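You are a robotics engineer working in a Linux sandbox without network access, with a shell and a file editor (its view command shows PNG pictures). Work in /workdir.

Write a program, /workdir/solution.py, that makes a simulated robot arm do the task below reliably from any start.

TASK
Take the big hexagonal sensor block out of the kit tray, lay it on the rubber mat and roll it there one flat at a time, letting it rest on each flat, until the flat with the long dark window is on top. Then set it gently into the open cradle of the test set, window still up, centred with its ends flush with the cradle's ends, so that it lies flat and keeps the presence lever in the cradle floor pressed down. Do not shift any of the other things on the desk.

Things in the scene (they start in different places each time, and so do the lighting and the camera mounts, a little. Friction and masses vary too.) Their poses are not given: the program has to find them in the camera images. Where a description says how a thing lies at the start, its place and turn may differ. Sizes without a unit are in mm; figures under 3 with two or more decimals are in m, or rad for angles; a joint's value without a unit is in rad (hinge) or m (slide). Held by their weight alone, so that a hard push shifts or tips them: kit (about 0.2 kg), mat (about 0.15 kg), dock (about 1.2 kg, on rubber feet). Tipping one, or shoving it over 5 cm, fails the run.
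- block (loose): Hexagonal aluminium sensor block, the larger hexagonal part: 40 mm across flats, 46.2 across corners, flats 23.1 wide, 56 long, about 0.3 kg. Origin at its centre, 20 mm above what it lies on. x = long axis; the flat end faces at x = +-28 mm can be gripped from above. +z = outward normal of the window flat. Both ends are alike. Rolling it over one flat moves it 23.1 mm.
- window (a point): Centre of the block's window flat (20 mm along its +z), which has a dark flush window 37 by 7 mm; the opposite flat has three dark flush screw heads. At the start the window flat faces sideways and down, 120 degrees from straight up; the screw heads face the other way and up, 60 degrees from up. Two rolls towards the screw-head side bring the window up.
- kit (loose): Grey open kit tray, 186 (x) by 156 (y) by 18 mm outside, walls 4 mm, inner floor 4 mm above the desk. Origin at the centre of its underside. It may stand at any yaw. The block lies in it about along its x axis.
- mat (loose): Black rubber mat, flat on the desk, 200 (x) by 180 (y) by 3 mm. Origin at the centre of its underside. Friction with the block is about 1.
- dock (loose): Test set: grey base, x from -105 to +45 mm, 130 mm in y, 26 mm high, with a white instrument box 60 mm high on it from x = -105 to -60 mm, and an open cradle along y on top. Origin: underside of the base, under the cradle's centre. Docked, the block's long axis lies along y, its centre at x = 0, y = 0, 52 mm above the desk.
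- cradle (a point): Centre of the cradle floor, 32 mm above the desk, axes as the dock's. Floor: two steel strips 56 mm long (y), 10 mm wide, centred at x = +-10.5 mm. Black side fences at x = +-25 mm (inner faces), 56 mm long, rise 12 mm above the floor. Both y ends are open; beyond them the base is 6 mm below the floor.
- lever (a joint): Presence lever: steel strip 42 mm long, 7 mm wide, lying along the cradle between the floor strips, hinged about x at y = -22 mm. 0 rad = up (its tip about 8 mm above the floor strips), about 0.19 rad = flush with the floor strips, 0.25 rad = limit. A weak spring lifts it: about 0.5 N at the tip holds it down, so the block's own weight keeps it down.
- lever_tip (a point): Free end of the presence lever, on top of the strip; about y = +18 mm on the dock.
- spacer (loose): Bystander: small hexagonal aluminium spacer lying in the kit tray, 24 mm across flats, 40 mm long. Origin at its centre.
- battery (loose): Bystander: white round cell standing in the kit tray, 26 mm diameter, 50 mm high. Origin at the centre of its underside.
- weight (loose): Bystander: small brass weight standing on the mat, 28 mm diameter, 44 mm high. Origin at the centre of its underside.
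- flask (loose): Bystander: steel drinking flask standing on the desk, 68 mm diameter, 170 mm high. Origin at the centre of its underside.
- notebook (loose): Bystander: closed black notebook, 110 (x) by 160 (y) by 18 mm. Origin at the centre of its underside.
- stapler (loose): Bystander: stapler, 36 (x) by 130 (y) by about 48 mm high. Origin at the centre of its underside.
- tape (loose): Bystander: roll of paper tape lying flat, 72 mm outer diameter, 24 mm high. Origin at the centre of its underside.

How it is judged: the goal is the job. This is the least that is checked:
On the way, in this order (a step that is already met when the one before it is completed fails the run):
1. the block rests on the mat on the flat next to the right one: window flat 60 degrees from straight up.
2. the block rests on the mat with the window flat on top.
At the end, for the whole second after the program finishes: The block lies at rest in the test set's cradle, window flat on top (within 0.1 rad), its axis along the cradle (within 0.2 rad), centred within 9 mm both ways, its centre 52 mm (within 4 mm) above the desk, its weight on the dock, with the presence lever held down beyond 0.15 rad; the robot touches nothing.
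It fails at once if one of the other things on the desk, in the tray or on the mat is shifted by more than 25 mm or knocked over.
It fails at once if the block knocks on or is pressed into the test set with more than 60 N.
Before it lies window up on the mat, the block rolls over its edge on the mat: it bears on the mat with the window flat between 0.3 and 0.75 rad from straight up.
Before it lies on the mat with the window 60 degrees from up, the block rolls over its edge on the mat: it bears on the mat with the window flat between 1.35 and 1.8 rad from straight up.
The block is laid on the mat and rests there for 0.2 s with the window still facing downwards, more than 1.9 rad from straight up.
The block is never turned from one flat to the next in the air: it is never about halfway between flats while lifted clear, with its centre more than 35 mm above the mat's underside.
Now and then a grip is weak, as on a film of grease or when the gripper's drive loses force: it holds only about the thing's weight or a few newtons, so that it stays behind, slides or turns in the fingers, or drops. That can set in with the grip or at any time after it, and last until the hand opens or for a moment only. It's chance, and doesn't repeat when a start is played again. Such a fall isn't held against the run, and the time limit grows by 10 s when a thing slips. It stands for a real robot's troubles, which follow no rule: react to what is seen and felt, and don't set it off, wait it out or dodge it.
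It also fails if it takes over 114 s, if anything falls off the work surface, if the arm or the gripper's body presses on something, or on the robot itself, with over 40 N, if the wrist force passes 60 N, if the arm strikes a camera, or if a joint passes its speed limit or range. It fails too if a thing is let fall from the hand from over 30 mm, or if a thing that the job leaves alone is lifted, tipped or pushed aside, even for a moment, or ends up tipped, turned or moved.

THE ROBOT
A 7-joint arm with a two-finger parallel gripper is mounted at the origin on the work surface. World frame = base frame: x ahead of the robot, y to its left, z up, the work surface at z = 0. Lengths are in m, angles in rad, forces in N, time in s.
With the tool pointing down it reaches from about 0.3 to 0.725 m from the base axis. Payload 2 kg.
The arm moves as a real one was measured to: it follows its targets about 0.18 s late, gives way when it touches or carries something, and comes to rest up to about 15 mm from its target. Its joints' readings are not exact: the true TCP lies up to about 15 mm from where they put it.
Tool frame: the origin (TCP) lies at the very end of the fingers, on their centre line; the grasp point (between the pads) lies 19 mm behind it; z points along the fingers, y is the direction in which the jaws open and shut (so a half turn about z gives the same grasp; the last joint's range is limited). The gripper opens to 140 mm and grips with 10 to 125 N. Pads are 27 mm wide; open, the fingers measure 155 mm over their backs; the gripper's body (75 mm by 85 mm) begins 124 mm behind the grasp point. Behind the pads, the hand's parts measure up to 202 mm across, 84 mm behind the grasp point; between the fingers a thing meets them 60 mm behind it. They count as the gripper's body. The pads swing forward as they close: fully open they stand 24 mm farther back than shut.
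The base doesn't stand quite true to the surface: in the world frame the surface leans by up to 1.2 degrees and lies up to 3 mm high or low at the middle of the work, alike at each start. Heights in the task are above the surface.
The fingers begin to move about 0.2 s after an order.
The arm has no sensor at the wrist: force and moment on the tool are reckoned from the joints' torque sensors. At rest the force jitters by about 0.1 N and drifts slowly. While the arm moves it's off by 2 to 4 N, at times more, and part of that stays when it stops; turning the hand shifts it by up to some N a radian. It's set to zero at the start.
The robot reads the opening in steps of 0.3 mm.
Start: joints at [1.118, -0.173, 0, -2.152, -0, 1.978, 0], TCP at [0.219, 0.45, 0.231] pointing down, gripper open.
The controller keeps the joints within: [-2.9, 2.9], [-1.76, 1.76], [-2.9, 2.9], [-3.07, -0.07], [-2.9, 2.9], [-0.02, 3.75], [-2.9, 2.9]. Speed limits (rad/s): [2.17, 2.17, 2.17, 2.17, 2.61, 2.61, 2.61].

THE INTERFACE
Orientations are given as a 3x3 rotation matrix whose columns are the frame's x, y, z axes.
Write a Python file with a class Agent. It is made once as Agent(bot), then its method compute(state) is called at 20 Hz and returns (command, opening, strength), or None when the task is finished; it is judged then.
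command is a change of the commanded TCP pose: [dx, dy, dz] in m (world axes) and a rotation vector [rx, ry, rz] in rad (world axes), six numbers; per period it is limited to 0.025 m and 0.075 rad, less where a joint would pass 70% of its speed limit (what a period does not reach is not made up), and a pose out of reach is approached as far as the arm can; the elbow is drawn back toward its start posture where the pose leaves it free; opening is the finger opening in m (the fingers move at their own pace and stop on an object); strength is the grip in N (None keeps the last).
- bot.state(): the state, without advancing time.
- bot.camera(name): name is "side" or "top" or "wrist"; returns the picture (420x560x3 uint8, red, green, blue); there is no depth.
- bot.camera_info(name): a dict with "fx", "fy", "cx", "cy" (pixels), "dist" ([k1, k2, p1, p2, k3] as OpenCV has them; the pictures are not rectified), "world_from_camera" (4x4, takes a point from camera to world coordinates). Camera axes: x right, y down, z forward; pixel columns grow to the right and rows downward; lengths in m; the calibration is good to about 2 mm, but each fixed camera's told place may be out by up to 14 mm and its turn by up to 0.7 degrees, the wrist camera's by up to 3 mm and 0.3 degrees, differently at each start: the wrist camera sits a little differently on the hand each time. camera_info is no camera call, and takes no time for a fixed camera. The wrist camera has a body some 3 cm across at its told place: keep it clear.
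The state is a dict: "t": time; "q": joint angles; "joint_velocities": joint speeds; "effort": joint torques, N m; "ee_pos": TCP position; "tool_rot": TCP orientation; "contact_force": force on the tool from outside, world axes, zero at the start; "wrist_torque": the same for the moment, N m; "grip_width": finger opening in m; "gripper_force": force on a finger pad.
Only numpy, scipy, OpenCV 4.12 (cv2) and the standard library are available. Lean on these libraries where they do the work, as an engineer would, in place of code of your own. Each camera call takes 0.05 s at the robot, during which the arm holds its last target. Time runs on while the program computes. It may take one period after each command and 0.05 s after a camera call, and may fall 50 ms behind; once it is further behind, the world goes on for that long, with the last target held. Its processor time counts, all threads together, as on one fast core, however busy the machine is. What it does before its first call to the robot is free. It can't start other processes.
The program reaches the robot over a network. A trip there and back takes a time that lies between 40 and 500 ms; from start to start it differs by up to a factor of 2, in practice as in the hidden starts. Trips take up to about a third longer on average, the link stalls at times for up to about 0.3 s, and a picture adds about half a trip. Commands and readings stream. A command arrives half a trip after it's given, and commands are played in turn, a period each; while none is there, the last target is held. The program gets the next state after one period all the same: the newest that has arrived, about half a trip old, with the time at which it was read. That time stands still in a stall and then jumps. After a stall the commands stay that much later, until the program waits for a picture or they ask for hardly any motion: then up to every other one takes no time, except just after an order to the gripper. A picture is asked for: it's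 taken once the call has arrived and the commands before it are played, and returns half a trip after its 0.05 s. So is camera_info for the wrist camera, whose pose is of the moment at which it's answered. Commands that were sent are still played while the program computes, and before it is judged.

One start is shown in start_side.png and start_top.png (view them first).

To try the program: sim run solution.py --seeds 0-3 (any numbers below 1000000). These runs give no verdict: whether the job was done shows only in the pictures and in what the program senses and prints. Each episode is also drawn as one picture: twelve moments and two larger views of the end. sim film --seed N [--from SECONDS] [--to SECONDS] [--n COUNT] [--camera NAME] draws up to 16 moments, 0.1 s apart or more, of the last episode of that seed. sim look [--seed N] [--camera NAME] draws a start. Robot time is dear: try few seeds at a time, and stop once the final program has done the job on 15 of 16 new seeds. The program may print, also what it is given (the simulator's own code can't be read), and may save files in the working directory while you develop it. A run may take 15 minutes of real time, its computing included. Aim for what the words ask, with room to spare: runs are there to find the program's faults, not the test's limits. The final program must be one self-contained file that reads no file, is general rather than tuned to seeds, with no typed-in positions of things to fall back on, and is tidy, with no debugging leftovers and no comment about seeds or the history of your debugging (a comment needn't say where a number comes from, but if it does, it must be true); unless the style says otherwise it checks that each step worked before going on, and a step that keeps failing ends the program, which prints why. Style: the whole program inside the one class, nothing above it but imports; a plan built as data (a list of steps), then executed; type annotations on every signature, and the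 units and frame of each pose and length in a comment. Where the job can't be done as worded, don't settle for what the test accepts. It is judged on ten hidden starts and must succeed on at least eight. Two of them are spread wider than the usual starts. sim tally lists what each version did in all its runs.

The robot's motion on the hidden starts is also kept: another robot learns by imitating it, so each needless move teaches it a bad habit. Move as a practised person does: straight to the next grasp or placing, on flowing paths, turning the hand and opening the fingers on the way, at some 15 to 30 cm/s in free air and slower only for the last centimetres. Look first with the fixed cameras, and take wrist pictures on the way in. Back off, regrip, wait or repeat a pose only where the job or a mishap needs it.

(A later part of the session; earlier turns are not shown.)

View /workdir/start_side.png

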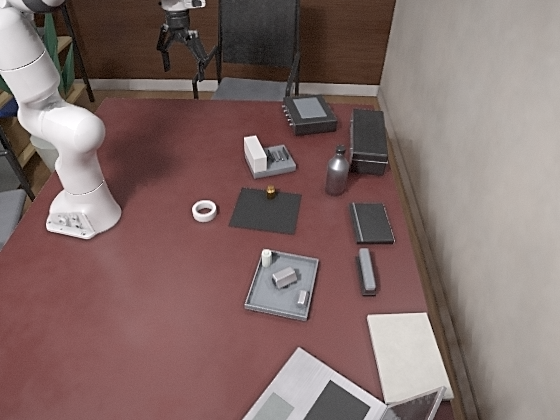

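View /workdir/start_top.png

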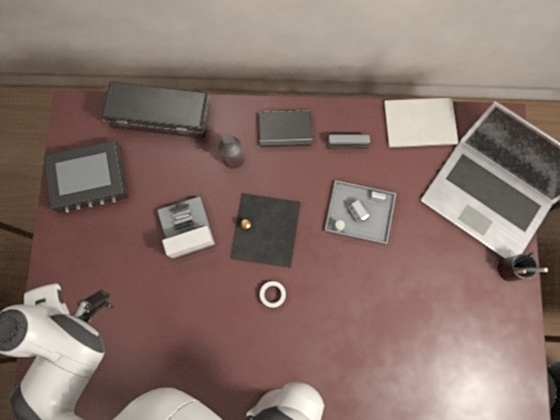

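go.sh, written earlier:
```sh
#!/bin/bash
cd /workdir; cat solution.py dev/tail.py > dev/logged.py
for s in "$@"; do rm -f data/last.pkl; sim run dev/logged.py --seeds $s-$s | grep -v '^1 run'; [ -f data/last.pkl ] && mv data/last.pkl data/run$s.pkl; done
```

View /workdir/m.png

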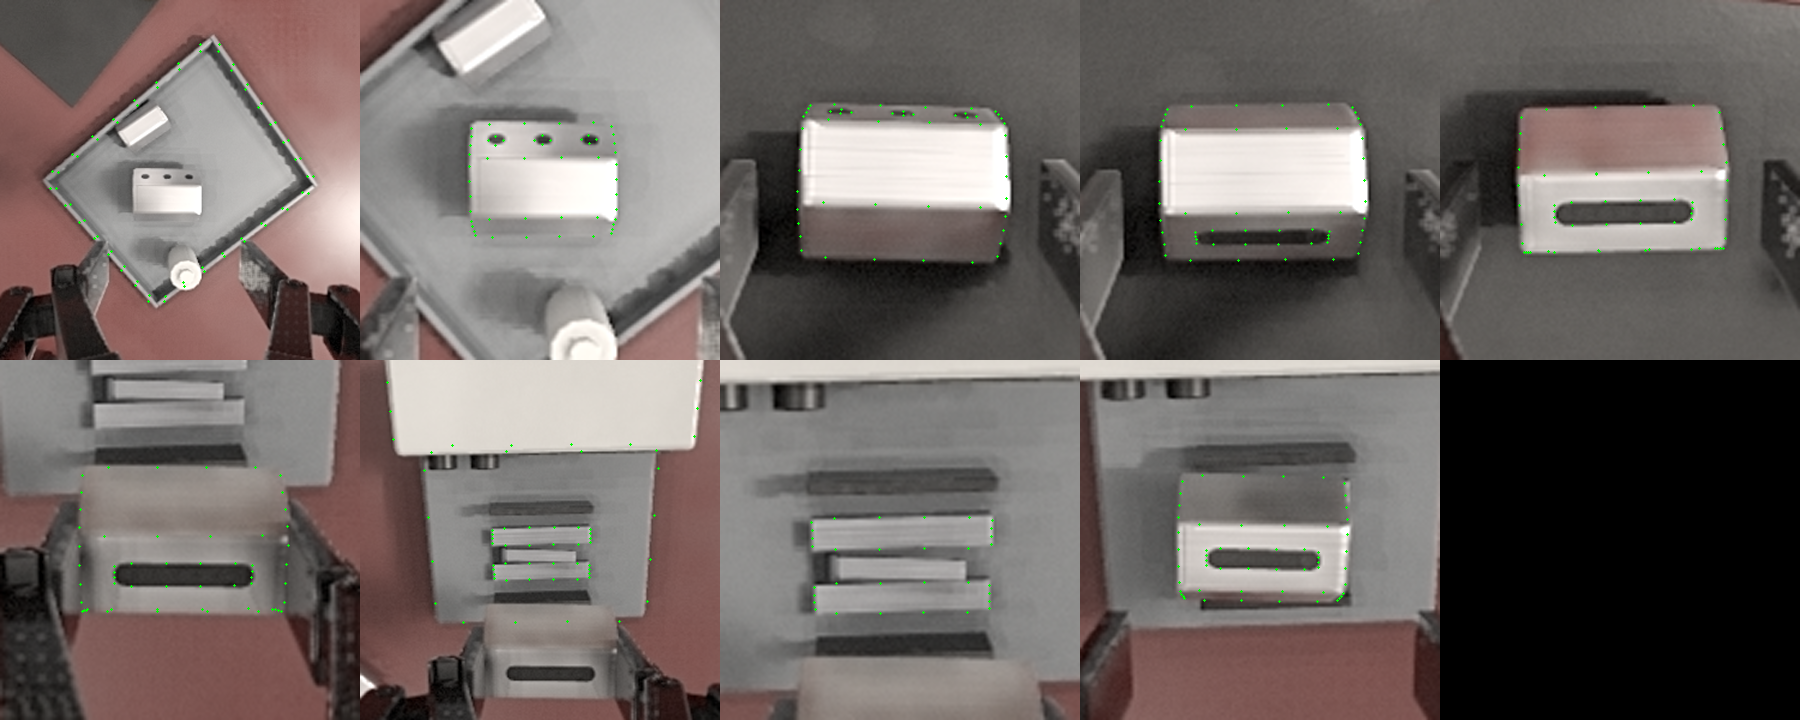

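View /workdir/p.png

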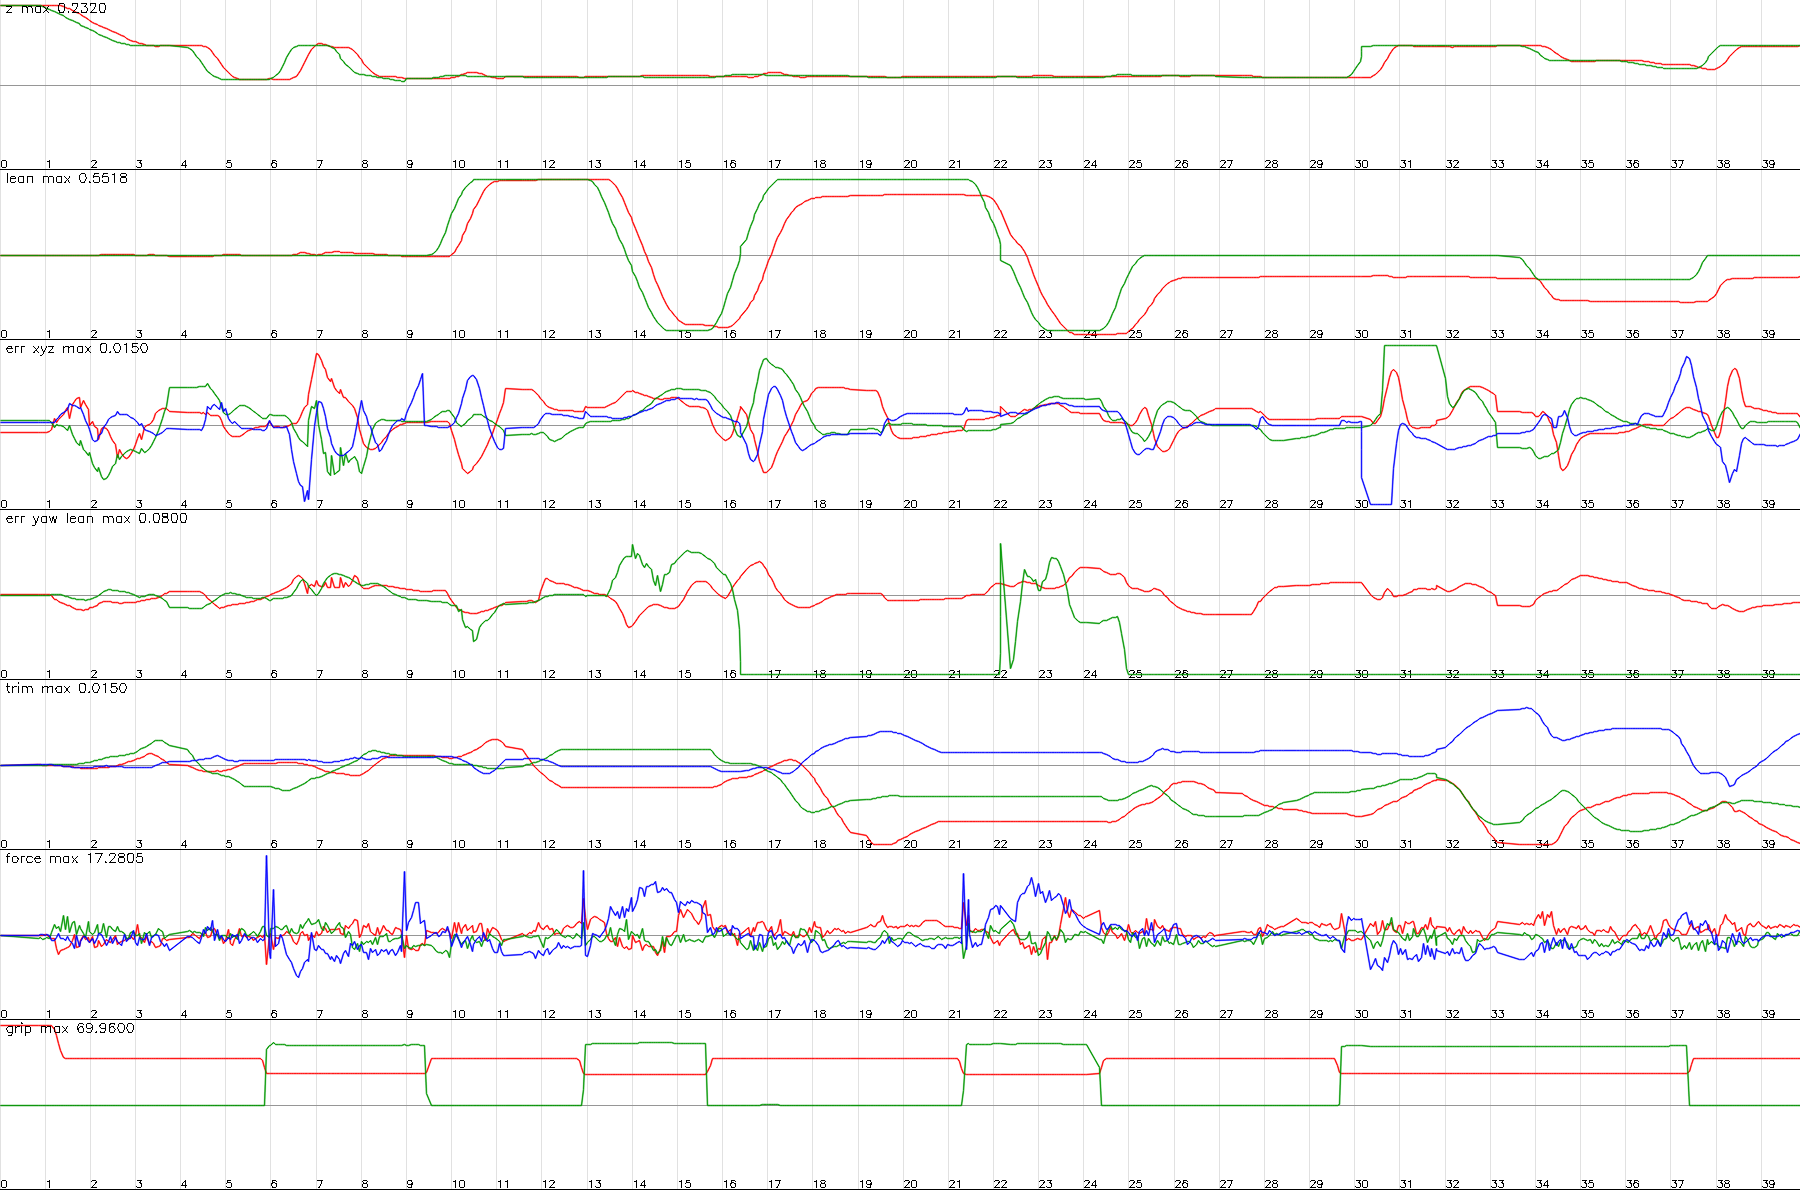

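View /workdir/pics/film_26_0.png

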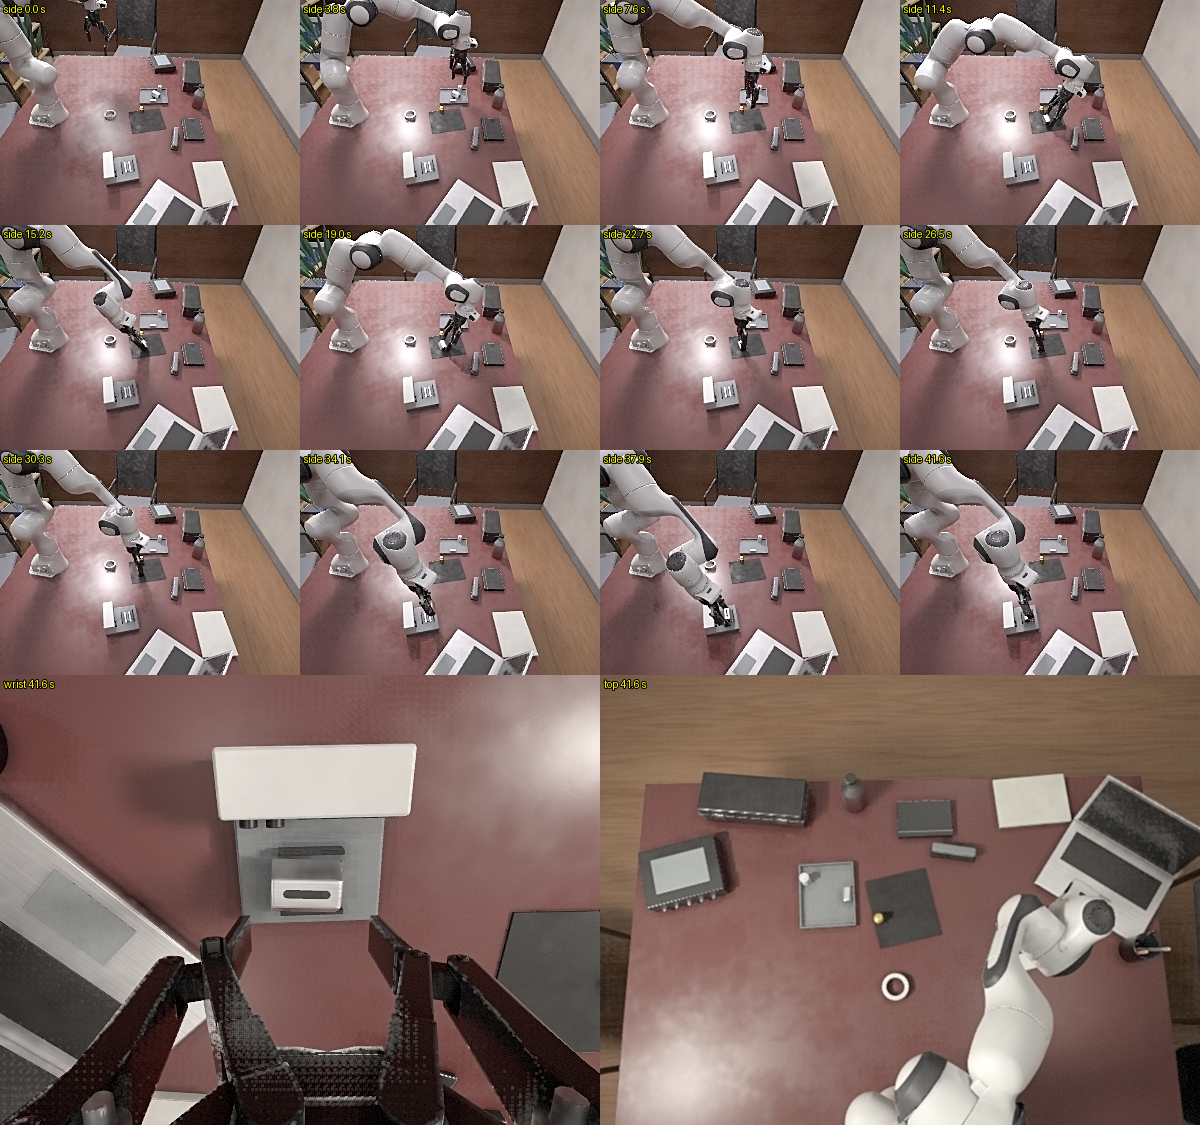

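```bash
cd /workdir; python3 - <<'E'
s=open('solution.py').read()
def rep(a,b):
    global s
    assert s.count(a)==1,(s.count(a),a)
    s=s.replace(a,b)
def between(a,b,new):
    global s
    i=s.index(a);j=s.index(b,i);s=s[:i]+new+s[j:]
rep("    JOINT_STIFFNESS","    JOINT_SPEEDS = 0.5 * np.repeat([2.17, 2.61], [4, 3])        # rad/s, half the limits\n    JOINT_STIFFNESS")
rep("PRESS = 4.0 ","PRESS = 3.0 ")
rep("        self.lift = 0.0  ","        self.joints = self.state[\"q\"]  # joint angles that the target stands for\n        self.lift = 0.0  ")
between("    def _follow(","    def _hold(",'''    def _follow(self, path: np.ndarray, speed: float = SPEED, end_speed: float = 0.0) -> Motion:
        """Runs along the poses, speeding up and slowing down evenly, as fast as the joints allow."""
        along = np.r_[0, np.cumsum(np.linalg.norm(np.diff(path, axis=0) * self.LEVERS, axis=1))]

        def at(distance: float) -> np.ndarray:
            return np.array([np.interp(distance, along, term) for term in path.T])

        done = now = 0.0
        while done < along[-1]:
            rates = np.linalg.pinv(self._jacobian(self.joints)) @ self._twist(at(done), at(done + 0.001)) / 0.001
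            braking = np.sqrt(end_speed ** 2 + self.ACCEL * (along[-1] - done))
            now = min(speed, now + self.ACCEL * self.PERIOD, braking, *self.JOINT_SPEEDS / (np.abs(rates) + 1e-6))
            done += now * self.PERIOD
            yield from self._tick(at(done))

    def _await(self, across: float = np.inf, height: float = np.inf, pace: float = np.inf) -> Motion:
        """Holds, 1.5 s at most, until the hand is that near its target (m) and that slow (m/s)."""
        for _ in range(30):
            error = self._twist(self._hand(), self.target)
            speed = np.linalg.norm(self._velocity() * np.repeat([1, self.LEVERS[4]], 3))
            if np.linalg.norm(error[:2]) < across and abs(error[2]) < height and speed < pace:
                return
            yield from self._hold()

''')
between("    def _give(","    # ---------------------------------------------------------------- poses",'''    def _give(self, twist: np.ndarray) -> np.ndarray:
        """How far the command must lead the hand to beat joint friction and exert the wanted lift."""
        at_tcp, at_flange = self._jacobian(self.joints), self._jacobian(self.joints, self.TCP_TO_FLANGE)
        stiffness = np.diag(self.JOINT_STIFFNESS) + at_flange.T * self.FLANGE_STIFFNESS @ at_flange
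        self.sliding = np.clip(self.sliding + np.clip(np.linalg.pinv(at_tcp) @ twist / 0.004, -0.35, 0.35), -1, 1)
        self.applied += np.clip(self.lift - self.applied, -1, 1)
        return at_tcp @ np.linalg.solve(stiffness, self.JOINT_FRICTION * self.sliding + at_tcp[2] * self.applied)

    def _learn_trim(self) -> None:
        """Integrates the hand's distance from where its targets were a lag ago."""
        hand, then = self._hand(), np.array(self.trail)[:7]
        nearest = then[np.argmin(np.linalg.norm((then - hand) * self.LEVERS, axis=1))]
        pace = np.linalg.norm((self.trail[-1] - self.trail[0]) * self.LEVERS) / (len(self.trail) * self.PERIOD)
        calm = 1 / (1 + (pace / 0.12) ** 2)
        change = 0.09 * calm * self._twist(hand, nearest) - 0.05 * (1 - calm) * self.trim
        if self.touching:
            change[:3] = 0
        limit = np.repeat([0.012, 0.04], 3)
        wanted = self.trim + change
        self.trim = np.clip(wanted, -limit, limit)
        # More than friction explains is taken for motion that the controller did not make up.
        self.sent_position -= (wanted - self.trim)[:3]
        self.sent_turn = Rotation.from_rotvec((self.trim - wanted)[3:]) * self.sent_turn

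    def _velocity(self) -> np.ndarray:
        """The hand's twist as read, world axes, m/s and rad/s."""
        return self._jacobian(self.state["q"]) @ self.state["joint_velocities"]

    def _jacobian(self, joints: np.ndarray, back: float = 0.0) -> np.ndarray:
        """6x7, joint speeds to the world twist of the point `back` (m) behind the TCP."""
        frame, axes, origins = np.eye(4), [], []
        for (a, d, alpha), angle in zip(self.LINKS, joints):
            c, s, ca, sa = np.cos(angle), np.sin(angle), np.cos(alpha), np.sin(alpha)
            frame = frame @ [[c, -s, 0, a], [s * ca, c * ca, -sa, -d * sa], [s * sa, c * sa, ca, d * ca], [0, 0, 0, 1]]
            axes.append(frame[:3, 2])
            origins.append(frame[:3, 3])
        point = origins[-1] + (self.TCP_TO_WRIST - back) * axes[-1]
        return np.c_[np.cross(axes, point - np.array(origins)), axes].T

''')
rep('''        give = self._give(self._twist(self.target, pose))
''','''        self.joints = self.state["q"] + np.linalg.pinv(self._jacobian(self.state["q"])) @ self._twist(self._hand(), pose)
        give = self._give(self._twist(self.target, pose))
''')
rep('''        else:
            yield from self._follow(self._curve([self.target, goal]))
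        yield from self._settle(0.004)
''','''            yield from self._await(across=0.005, height=0.012)
        elif np.linalg.norm((goal - self._hand()) * (1, 1, 1.5, 0.08, 0.05)) > 0.006:
            yield from self._follow(self._curve([self.target, goal]))
            yield from self._await(across=0.006, height=0.005)
''')
rep("abs(widths[-1] - self.LENGTH) > 0.004","abs(widths[-1] - self.LENGTH) > 0.0045")
rep('''speed=0.22)
        yield from self._settle()''','''speed=0.22)
        yield from self._await(pace=0.06)''')
rep("ready = self._raised(self._grasp(self.block, np.sign(turns) * self.FLAT / 2), 0.004)","ready = self._grasp(self.block, np.sign(turns) * self.FLAT / 2)")
rep("/ 2, 0.012), ready]","/ 2, 0.014), ready]")
rep('''self._raised(goal, 0.04), self._raised(goal, 0.025), self._raised(goal, 0.01)])
        yield from self._follow(path, speed=0.15)
        yield from self._settle(0.002)
        yield from self._set_down(goal[2] - 0.014)''','''self._raised(goal, 0.045), self._raised(goal, 0.03), self._raised(goal, 0.012)])
        yield from self._follow(path, speed=0.12, end_speed=self.CREEP)
        yield from self._await(across=0.002, height=0.015)
        yield from self._set_down(goal[2] - 0.025)''')
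rep("(borne > self.WEIGHT + 1 and stalled)","(borne > 0.8 * self.WEIGHT and stalled)")
rep("goal[2] - 0.02)\n        self.mat","goal[2] - 0.03)\n        self.mat")
rep('''        yield from self._settle()
        rgb = self.bot.camera("wrist")
        self.state = self.bot.state()
        self.trail.extend([self.target] * len(self.trail))
        return self._view(rgb, {**self.lens, "world_from_camera": self._tool() @ self.mount})
''','''        yield from self._await(across=0.015, height=0.015, pace=0.05)
        rgb = self.bot.camera("wrist")
        self.state = self.bot.state()
        self.trail.extend([self.target] * len(self.trail))
        tool, moved = self._tool(), 0.1 * self._velocity()  # the picture is about 0.1 s older than the state
        tool[:3, :3] = Rotation.from_rotvec(-moved[3:]).as_matrix() @ tool[:3, :3]
        tool[:3, 3] -= moved[:3]
        return self._view(rgb, {**self.lens, "world_from_camera": tool @ self.mount})
''')
rep("self.in_hand = np.linalg.inv(self._tool() * (1, -1, -1, 1)) @ self._frames(block)","tool = view.pose @ np.linalg.inv(self.mount)\n        self.in_hand = np.linalg.inv(tool * (1, -1, -1, 1)) @ self._frames(block)")
rep("        eye: np.ndarray         # camera centre, world, m","        pose: np.ndarray        # 4x4, world from camera")
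rep("np.linalg.inv(pose)[:3], pose[:3, 3])","np.linalg.inv(pose)[:3], pose)")
rep("view.eye - frames","view.pose[:3, 3] - frames")
rep("side.eye[1]","side.pose[1, 3]");rep("side.eye[0]","side.pose[0, 3]")
open('solution.py','w').write(s)
E
sed -i 's/view.eye/view.pose[:3,3]/' dev/common.py
dev/go.sh 1 ; python3 dev/show.py 1
```

View /workdir/m.png

View /workdir/p.png

```text
seed 1: ran (38.48 s, 0.2 s of it while the program computed)
  peaks (forces smoothed over 0.04 s; joint_speed as a share of its limit): {'wrist_N': 9.13, 'joint_speed': 0.48}
  printed:
     14.0 s  done: lay the block on the mat
     21.1 s  done: roll it to the flat next to the right one
     27.3 s  done: roll it window up
     37.1 s  done: set it into the cradle
seed 1 drawn, picture: /workdir/pics/film_27_1.png
2 5.0 tray [ 0.5265 -0.2432  0.0123  2.7233  0.    ] 0.35 d [ 20.9 -29.   12.3   7.3   0. ]
2 5.0 block [ 0.5211 -0.2351  0.033   0.785   2.0944] 0.19 d [ 20.4 -27.4   9.  -16.2   0. ]
3 14.0 block [ 0.6049  0.0662  0.0252 -1.0579  2.0944] 0.17 d [-4.2 -1.5 -0.7 -0.5  0. ]
4 21.1 block [ 0.5865  0.0887  0.0237 -1.0728  1.0472] 0.22 d [ -5.7  -5.1  -5.2 -21.5   0. ]
5 27.3 block [ 0.5799  0.1107  0.0252 -1.0842  0.    ] 0.25 d [ -2.8  -3.7  -1.2 -18.2   0. ]
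6 31.5 block [ 0.5539  0.3613  0.1161 -0.1238 -0.1833] 0.15 d [   9.5   -3.1   -3.5   -5.  -180.3]
6 31.5 dock [ 0.5337  0.374  -0.0019 -0.0943  0.    ] 0.43 d [  8.1   5.7 -14.1   6.7   0. ]
6 31.5 cradle [ 0.5343  0.3738 -0.0019 -0.0943  0.    ] 0.41 d [  8.7   5.5 -14.1   6.7   0. ]
7 37.1 block [ 0.5303  0.3727  0.0542 -0.0769  0.    ] 0.21 d [-3.5  0.   8.5 16.6 -4.7]
 0.00 find_block/follow                          [ 0.2197  0.4484  0.2317  1.1171 -0.0016] [-1.  2.  0.  1. -0.] [0. 0. 0.] 139.9 0
 4.17 find_block/wrist_view/await                [ 0.5111 -0.1969  0.115   0.8012  0.    ] [-24.  41.   9.  11.  -9.] [-0.8  2.   0.4] 81.9 0
 4.58 grip/follow                                [ 0.5114 -0.1982  0.1138  0.8007  0.    ] [ 4.  1. -0.  5.  4.] [0.6 1.9 0.4] 81.9 0
 5.97 grip/await                                 [ 0.5211 -0.2351  0.024   0.785   0.    ] [-4.  3. 45. -0.  2.] [-1.6  0.2  1.7] 81.9 0
 6.22 grip                                       [ 0.5211 -0.2351  0.024   0.785   0.    ] [-1.  1.  6.  1.  8.] [-0.6  1.6 -0. ] 81.9 0
 6.92 lay_on_mat/follow                          [ 0.5211 -0.2351  0.0258  0.785   0.    ] [  3.   3.  -5.  -2. -10.] [ 0.1  1.3 -3.9] 54.3 52
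 9.82 lay_on_mat/set_down                        [ 0.61    0.0641  0.0357 -1.0549 -0.0103] [-7. -2. 55. 40. 16.] [-3.1  4.3 -1.1] 54.3 52
11.52 lay_on_mat/rest_on_mat/let_go              [ 0.61    0.0641  0.0134 -1.0549 -0.0103] [ 1.  0. -0. -2. -1.] [-3.8  1.5  4.1] 54.3 52
12.07 lay_on_mat/rest_on_mat/follow              [ 0.61    0.0642  0.0137 -1.055  -0.0046] [ 1.  1. -0.  1. -8.] [-1.8  0.9  1.8] 74.7 0
13.12 lay_on_mat/rest_on_mat/wrist_view/await    [ 0.6069  0.0716  0.0181 -1.0574  0.5236] [  -6.  -11.    9.   -4. -191.] [-3.   1.5  0.4] 81.9 0
13.57 roll/grip/follow                           [ 0.6052  0.0711  0.0178 -1.0576  0.5236] [  6.   3.  -1.  13. -14.] [-2.8  0.6 -0.1] 81.9 0
14.16 roll/grip/await                            [ 0.6027  0.0702  0.0174 -1.0579  0.5236] [  9.   4.  -0.  14. -13.] [-3.5  2.   0.4] 81.9 0
15.20 roll/grip                                  [ 0.6027  0.0702  0.0174 -1.0579  0.5236] [ 5. -0. -2. -5.  4.] [-1.5  1.8  0. ] 81.9 0
15.92 roll/follow                                [ 0.6026  0.0702  0.0174 -1.0579  0.5178] [-1.  1. -0. -6. 19.] [-3.8  2.9 -3.7] 54.3 52
17.73 roll/await                                 [ 0.5958  0.0825  0.0174 -1.0607 -0.5236] [  3.   5.   3.  14. 152.] [1.  4.  2.3] 54.3 52
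18.07 roll/rest_on_mat/let_go                    [ 0.5958  0.0825  0.0174 -1.0607 -0.5236] [-2.  8.  2.  9. 21.] [-1.2  3.2  1.7] 54.3 52
18.61 roll/rest_on_mat/follow                    [ 0.5958  0.0826  0.0175 -1.0606 -0.5178] [-3.  6.  2. -6.  1.] [-2.2  4.2 -0.5] 70.2 0
20.31 roll/rest_on_mat/wrist_view/await          [ 0.5899  0.0977  0.0211 -1.0512  0.5236] [  -7.  -11.    6.  -12. -199.] [-2.2  3.3 -1.5] 81.9 0
20.72 roll/grip/follow                           [ 0.589   0.0969  0.0203 -1.0548  0.5236] [  5.   4.  -0.  15. -15.] [-4.2  0.8  2.6] 81.9 0
21.41 roll/grip/await                            [ 0.5843  0.0927  0.0159 -1.0728  0.5236] [ 10.   8.   4.  34. -14.] [-2.1  0.6 -0.6] 81.9 0
21.86 roll/grip                                  [ 0.5843  0.0927  0.0159 -1.0728  0.5236] [ 5.  1.  1. 11. -1.] [-3.3  3.7  1.6] 81.9 0
22.54 roll/follow                                [ 0.5843  0.0927  0.016  -1.0728  0.5178] [ 3. -2. -1. -4. 12.] [-2.1  3.  -1.3] 54.3 52
24.34 roll/await                                 [ 0.5776  0.1051  0.0159 -1.0748 -0.5236] [  9.   1.   5.   8. 163.] [-0.9  0.6  2.3] 54.3 52
24.68 roll/rest_on_mat/let_go                    [ 0.5776  0.1051  0.0159 -1.0748 -0.5236] [ 8.  4.  5.  9. 22.] [0.4 2.8 3.7] 54.3 52
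25.25 roll/rest_on_mat/follow                    [ 0.5777  0.1052  0.0163 -1.0747 -0.5179] [ 7.  3.  4. -3. -2.] [-3.1  5.1  0.2] 72.3 0
26.36 roll/rest_on_mat/wrist_view/await          [ 0.5827  0.1144  0.0174 -1.0659  0.    ] [  -3.   -9.    4.  -26. -145.] [-4.   4.5 -1. ] 81.9 0
26.75 grip/follow                                [ 0.582   0.1135  0.0171 -1.0707  0.    ] [ 0.  3.  1. 16. -6.] [-4.9  0.6 -0.1] 81.9 0
27.50 grip/await                                 [ 0.5799  0.1107  0.0162 -1.0842  0.    ] [ 3.  6.  2. 30. -6.] [-3.7  1.2 -1.5] 81.9 0
27.90 grip                                       [ 0.5799  0.1107  0.0162 -1.0842  0.    ] [ 3.  5.  2. 21. -2.] [-2.6  3.6 -1.4] 81.9 0
28.57 lay_in_cradle/follow                       [ 0.5799  0.1107  0.018  -1.0842  0.    ] [2. 3. 0. 8. 5.] [-6.4  2.4 20.7] 54.1 55
30.65 lay_in_cradle/wrist_view/await             [ 0.5455  0.3663  0.115  -0.101   0.    ] [  -1.  -35.   -2. -156.   -0.] [-2.1  1.3 -1.6] 54.1 53
31.05 lay_in_cradle/follow                       [ 0.545   0.3666  0.1144 -0.1001  0.0051] [ 3. -3. -0.  2. -6.] [-3.2  0.2 -4.5] 54.1 53
32.42 lay_in_cradle/await                        [ 0.5279  0.3761  0.0611 -0.0709  0.1825] [  0.  -5.  35.  -5. -38.] [-2.6  1.5  0.3] 54.1 53
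33.39 lay_in_cradle/set_down                     [ 0.5279  0.3761  0.06   -0.0709  0.1825] [ 0. -1. -0.  1. -3.] [-1.8 -2.1 -3.1] 54.1 53
34.89 lay_in_cradle/let_go                       [ 0.5279  0.3761  0.0446 -0.0709  0.1825] [-0. -1. -0.  1.  5.] [-2.2  0.   1.4] 54.1 53
35.44 lay_in_cradle/follow                       [ 0.5279  0.3761  0.0459 -0.0709  0.1789] [ 1. -0. -1.  0.  4.] [-2.9 -0.   1.3] 72.3 0
36.25 lay_in_cradle/wrist_view/await             [ 0.5279  0.3761  0.115  -0.0709  0.    ] [ 12.  13. -34.  -2.  88.] [-2.5  0.6 -0.9] 81.9 0
36.64                                            [ 0.5279  0.3761  0.115  -0.0709  0.    ] [-1. -1. -1. -7.  4.] [-2.1  0.6 -0.7] 81.9 0
```

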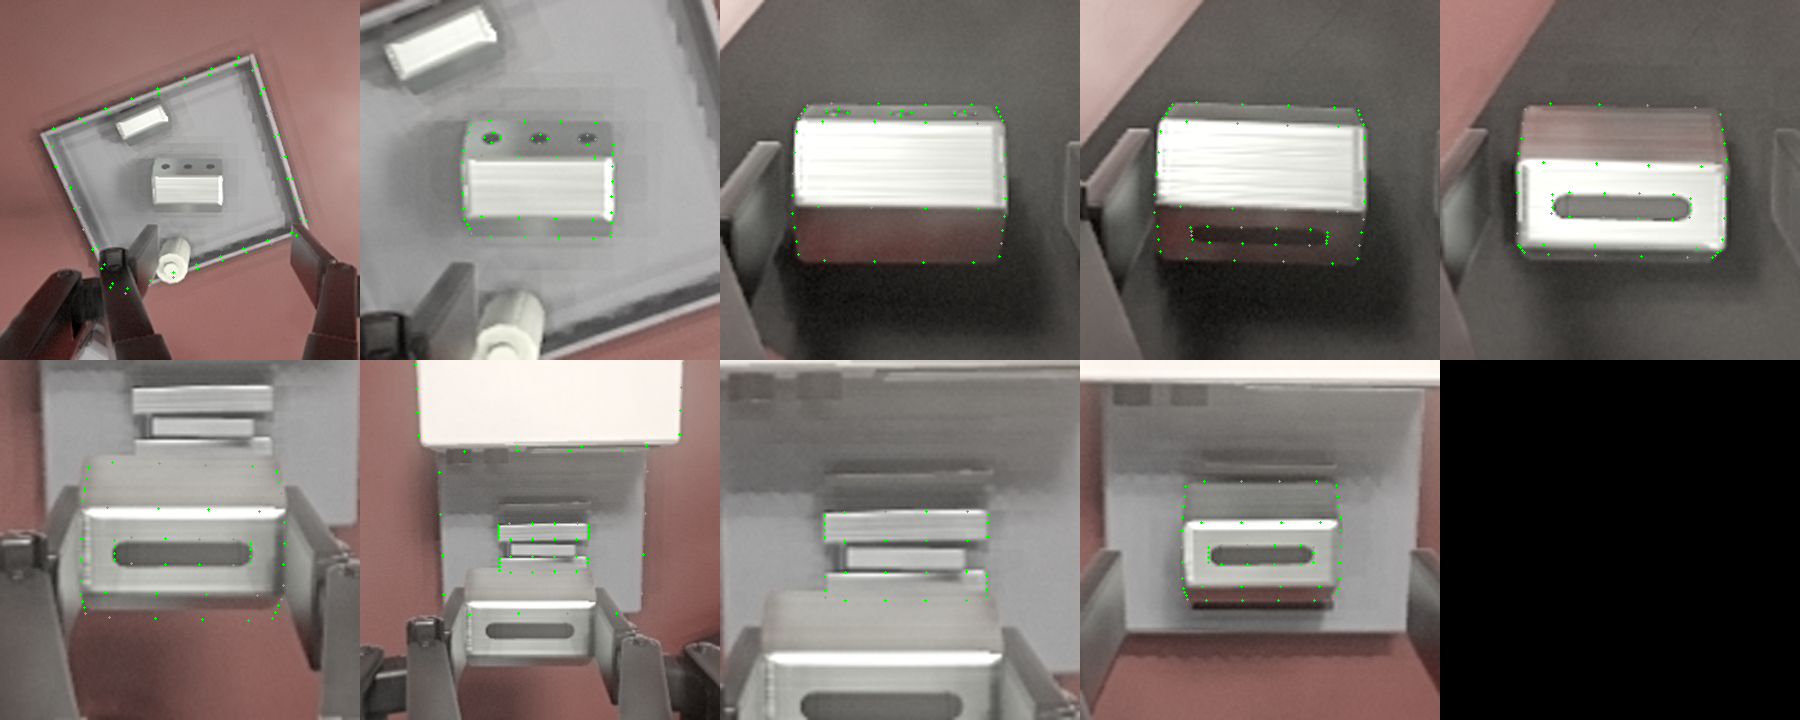

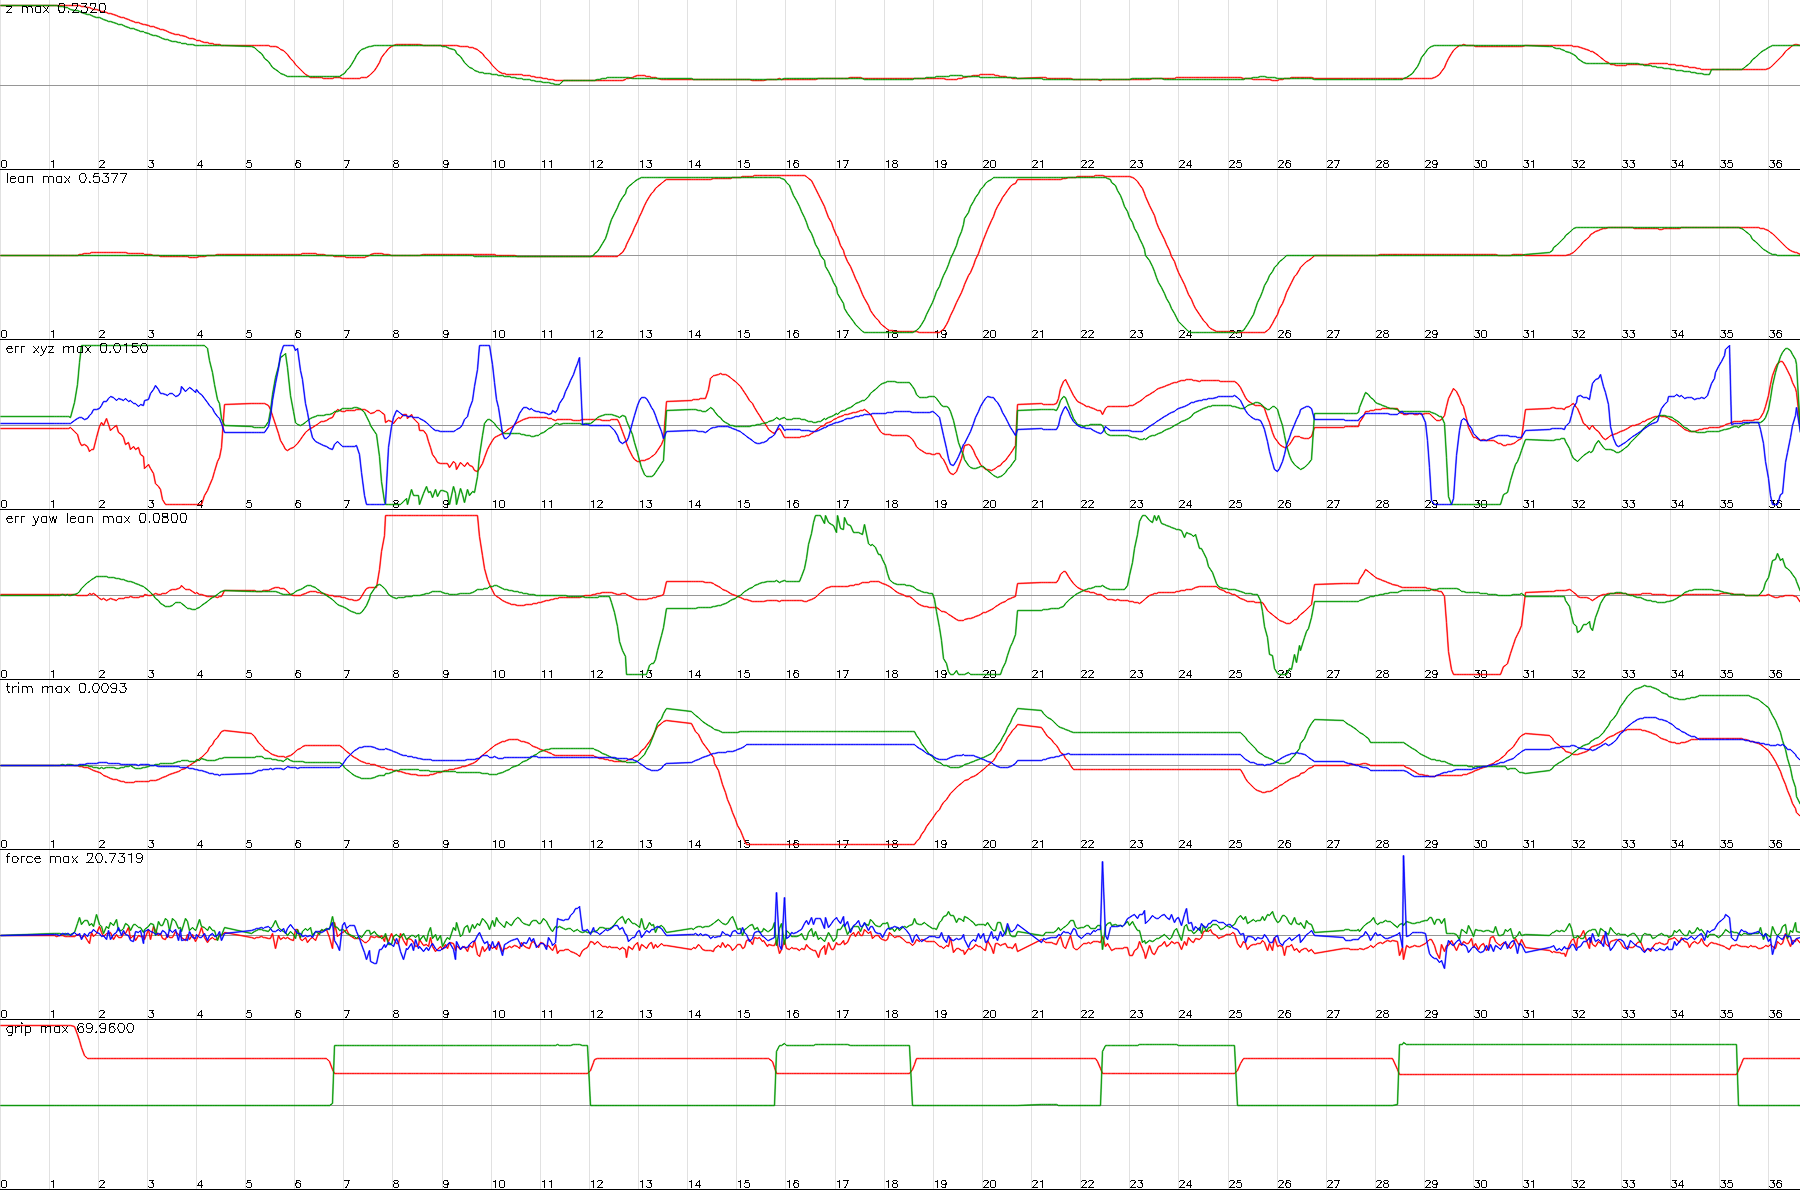

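```bash
cd /workdir; cat > dev/ed.py <<'E'
s=open('/workdir/solution.py').read()
def rep(a,b):
    global s
    assert s.count(a)==1,(s.count(a),a)
    s=s.replace(a,b)
def between(a,b,new):
    global s
    i=s.index(a);j=s.index(b,i);s=s[:i]+new+s[j:]
def save(): open('/workdir/solution.py','w').write(s)
E
PYTHONPATH=dev python3 - <<'E'
from ed import *
rep("PRESS = 3.0 ","PRESS = 4.0 ")
rep("@ twist / 0.004","@ twist / 0.002")
rep("* 11, maxlen=11","* 13, maxlen=13");rep("np.array(self.trail)[:7]","np.array(self.trail)[:8]")
rep("(pace / 0.12)","(pace / 0.06)")
rep("sign=1, weight=1.5)","sign=1, weight=1.5, faint=0.07)");rep("sign=1, weight=2.0)\n        screws","sign=1, weight=2.0, faint=0.1)\n        screws")
between("    def _see_held_block","        if score < 0.1:\n            raise self.Mishap(\"the block is not seen",'''    def _see_held_block(self, view: View) -> None:
        """Measures how the block sits between the fingers; a turn in them must be plain to count."""
        gaps = (0.0022, 0.0007)
        grid = self._grid(self.block, (0.012, 0.012, 0.018, 0, 0), (0.003, 0.003, 0.006, 1, 1))
        block, score = self._match(view, "block", grid, (0.002, 0.002, 0.003, 0, 0), gaps)
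        grid = self._varied(grid, 4, np.arange(-0.4, 0.5, 0.2))
        turned, turned_score = self._match_block(view, grid, (0.002, 0.002, 0.003, 0, 0.08), gaps, range(-3, 3))
        if turned_score > score + 0.04:
            block, score = turned, turned_score
''')
rep('''        self._see_block((yield from self._wrist_view()), 0.021, 0.3)

    def _set_down''','''        view = yield from self._wrist_view()
        self.dock, _ = self._match(view, "dock", self.dock[None], (0.002, 0.002, 0.002, 0.005, 0), (0.003, 0.001))
        self._see_block(view, 0.021, 0.3)

    def _set_down''')
rep("self._await(across=0.006, height=0.005)","self._await(across=0.007, height=0.006)")
save()
E
python3 - <<'E'
s=open('/workdir/dev/tail.py').read()
s=s.replace("        if r is None: _pk","        if r is None:\n            for c in ('top','side'): s._view(s.bot.camera(c),s.bot.camera_info(c))\n            print('    END rel',np.round((np.linalg.inv(s._frames(s._seat()))@s._frames(s.block))[:3,3]*1000,1),'yaw %.3f'%(s._facing(s.block,s.dock[3])[3]-s.dock[3]))\n        if r is None: _pk")
open('/workdir/dev/tail.py','w').write(s)
E
cat > dev/sum.py <<'E'
from common import *
ims=[]
for s in sys.argv[1:]:
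    log,views,matches,events=pickle.load(open(f'data/run{s}.pkl','rb'))
    A=Agent(Fake(log[0]));V=[A._view(v['rgb'],v['info']) for v in views]
    sm=[m for m in matches if m[1]=='mat'][-1][2]
    a=A._match(V[1],'mat',sm[None],(.002,.002,0,.01,0),(.004,.002))[0];b=A._match(V[-1],'mat',sm[None],(.003,.003,0,.02,0),(.004,.002))[0]
    rolls=[];cur=None
    for l in log:
        if l['where'] in('roll/follow','roll/await'):
            if cur is None: cur=[];rolls.append(cur)
            if abs(l['hand'][4])<.23: cur.append(l['contact_force'])
        else: cur=None
    print(s,'T %.1f'%log[-1]['t'],'mat moved',((b-a)*1000)[[0,1,3]].round(1),'roll Fz',[(round(np.min(r,0)[2],1).item(),round(np.mean(r,0)[2],1).item()) for r in rolls if r],'scores',' '.join('%s%.2f'%(m[1][0],m[3]) for m in matches if m[0]>1))
    print('   awaits',[ (k,round(sum(1 for _ in g)*.05,2)) for k,g in __import__('itertools').groupby(l['where'] for l in log) if k.endswith('await') and 'wrist' not in k])
    row=[]
    for i in range(2,len(views)-2):
        m=[x for x in matches if x[0]==i and x[1]=='block']
        if m: row.append(crop(A,V[i],[('block',m[0][2])],62,230))
    row=(row[:5]+row[-1:] if len(row)>5 else row+[row[0]*0]*(6-len(row)))
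    d=cv2.absdiff(views[1]['rgb'],views[-1]['rgb'])[100:330,130:460]
    ims.append(np.hstack(row+[np.clip(d*3.,0,255).astype(np.uint8)]))
sheet(ims,1)
E
dev/go.sh 2 3 4 5; python3 dev/sum.py 2 3 4 5
```

View /workdir/m.png

```text
seed 2: ran (34.79 s, 0.35 s of it while the program computed)
  peaks (forces smoothed over 0.04 s; joint_speed as a share of its limit): {'wrist_N': 11.26, 'joint_speed': 0.49}
  printed:
     11.8 s  done: lay the block on the mat
     17.9 s  done: roll it to the flat next to the right one
     24.4 s  done: roll it window up
     32.7 s  done: set it into the cradle
        END rel [1.3 0.4 0.9] yaw 0.026
seed 2 drawn, picture: /workdir/pics/film_28_2.png
seed 3: ran (35.25 s, 0.48 s of it while the program computed)
  peaks (forces smoothed over 0.04 s; joint_speed as a share of its limit): {'wrist_N': 20.7, 'joint_speed': 0.57}
  printed:
     13.6 s  done: lay the block on the mat
     19.7 s  done: roll it to the flat next to the right one
     25.6 s  done: roll it window up
     33.2 s  done: set it into the cradle
        END rel [ 4.  -2.8  1.6] yaw -0.010
seed 3 drawn, picture: /workdir/pics/film_29_3.png
seed 4: ran (33.76 s, 0.41 s of it while the program computed)
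  peaks (forces smoothed over 0.04 s; joint_speed as a share of its limit): {'wrist_N': 10.95, 'joint_speed': 0.49}
  printed:
     11.8 s  done: lay the block on the mat
     18.6 s  done: roll it to the flat next to the right one
     24.4 s  done: roll it window up
     31.8 s  done: set it into the cradle
        END rel [-1.8 -0.7 -2.3] yaw -0.011
seed 4 drawn, picture: /workdir/pics/film_30_4.png
seed 5: ran (44.23 s, 0.4 s of it while the program computed)
  peaks (forces smoothed over 0.04 s; joint_speed as a share of its limit): {'wrist_N': 10.55, 'joint_speed': 0.62}
  printed:
     13.5 s  done: lay the block on the mat
     20.2 s  done: roll it to the flat next to the right one
     26.4 s  done: roll it window up
     42.0 s  done: set it into the cradle
        END rel [ 3.4 -0.2  2.2] yaw 0.010
seed 5 drawn, picture: /workdir/pics/film_31_5.png
2 T 32.1 mat moved [0.6 0.7 1.6] roll Fz [(0.4, 1.3), (0.1, 1.6)] scores t0.38 b0.22 b0.22 b0.27 b0.28 b0.19 b0.19 d0.45 c0.45 d0.37 b0.25
   awaits [('grip/await', 0.2), ('roll/await', 0.3), ('roll/grip/await', 0.35), ('roll/await', 0.45), ('lay_in_cradle/await', 0.25)]
3 T 32.9 mat moved [-0.   0.4 -1.4] roll Fz [(7.0, 9.1), (7.1, 8.7)] scores t0.35 b0.24 b0.22 b0.26 b0.26 b0.17 b0.17 d0.45 c0.39 d0.40 b0.28
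   awaits [('grip/await', 0.15), ('roll/await', 0.2), ('roll/grip/await', 0.15), ('roll/await', 0.25), ('lay_in_cradle/await', 0.15)]
4 T 31.5 mat moved [ -0.4   2.8 -20.9] roll Fz [(0.2, 1.8), (4.4, 5.7)] scores t0.37 b0.21 b0.20 b0.27 b0.27 b0.19 b0.18 d0.44 c0.39 d0.30 b0.23
   awaits [('grip/await', 0.2), ('roll/grip/await', 0.9), ('roll/await', 0.25), ('roll/grip/await', 0.6), ('roll/await', 0.25), ('lay_in_cradle/await', 0.25)]
5 T 41.6 mat moved [-0.1  0.1 -1.7] roll Fz [(-2.7, -1.4), (-2.5, -0.6)] scores t0.39 b0.21 b0.13 b0.27 b0.26 b0.18 b0.19 d0.44 c0.57 d0.43 b0.26 b0.20 b0.20 d0.42 c0.36 d0.38 b0.26
   awaits [('grip/await', 0.25), ('roll/await', 0.45), ('roll/grip/await', 0.35), ('roll/await', 0.35), ('grip/await', 0.3), ('lay_in_cradle/await', 0.2), ('grip/await', 0.25), ('lay_in_cradle/await', 0.2)]
```

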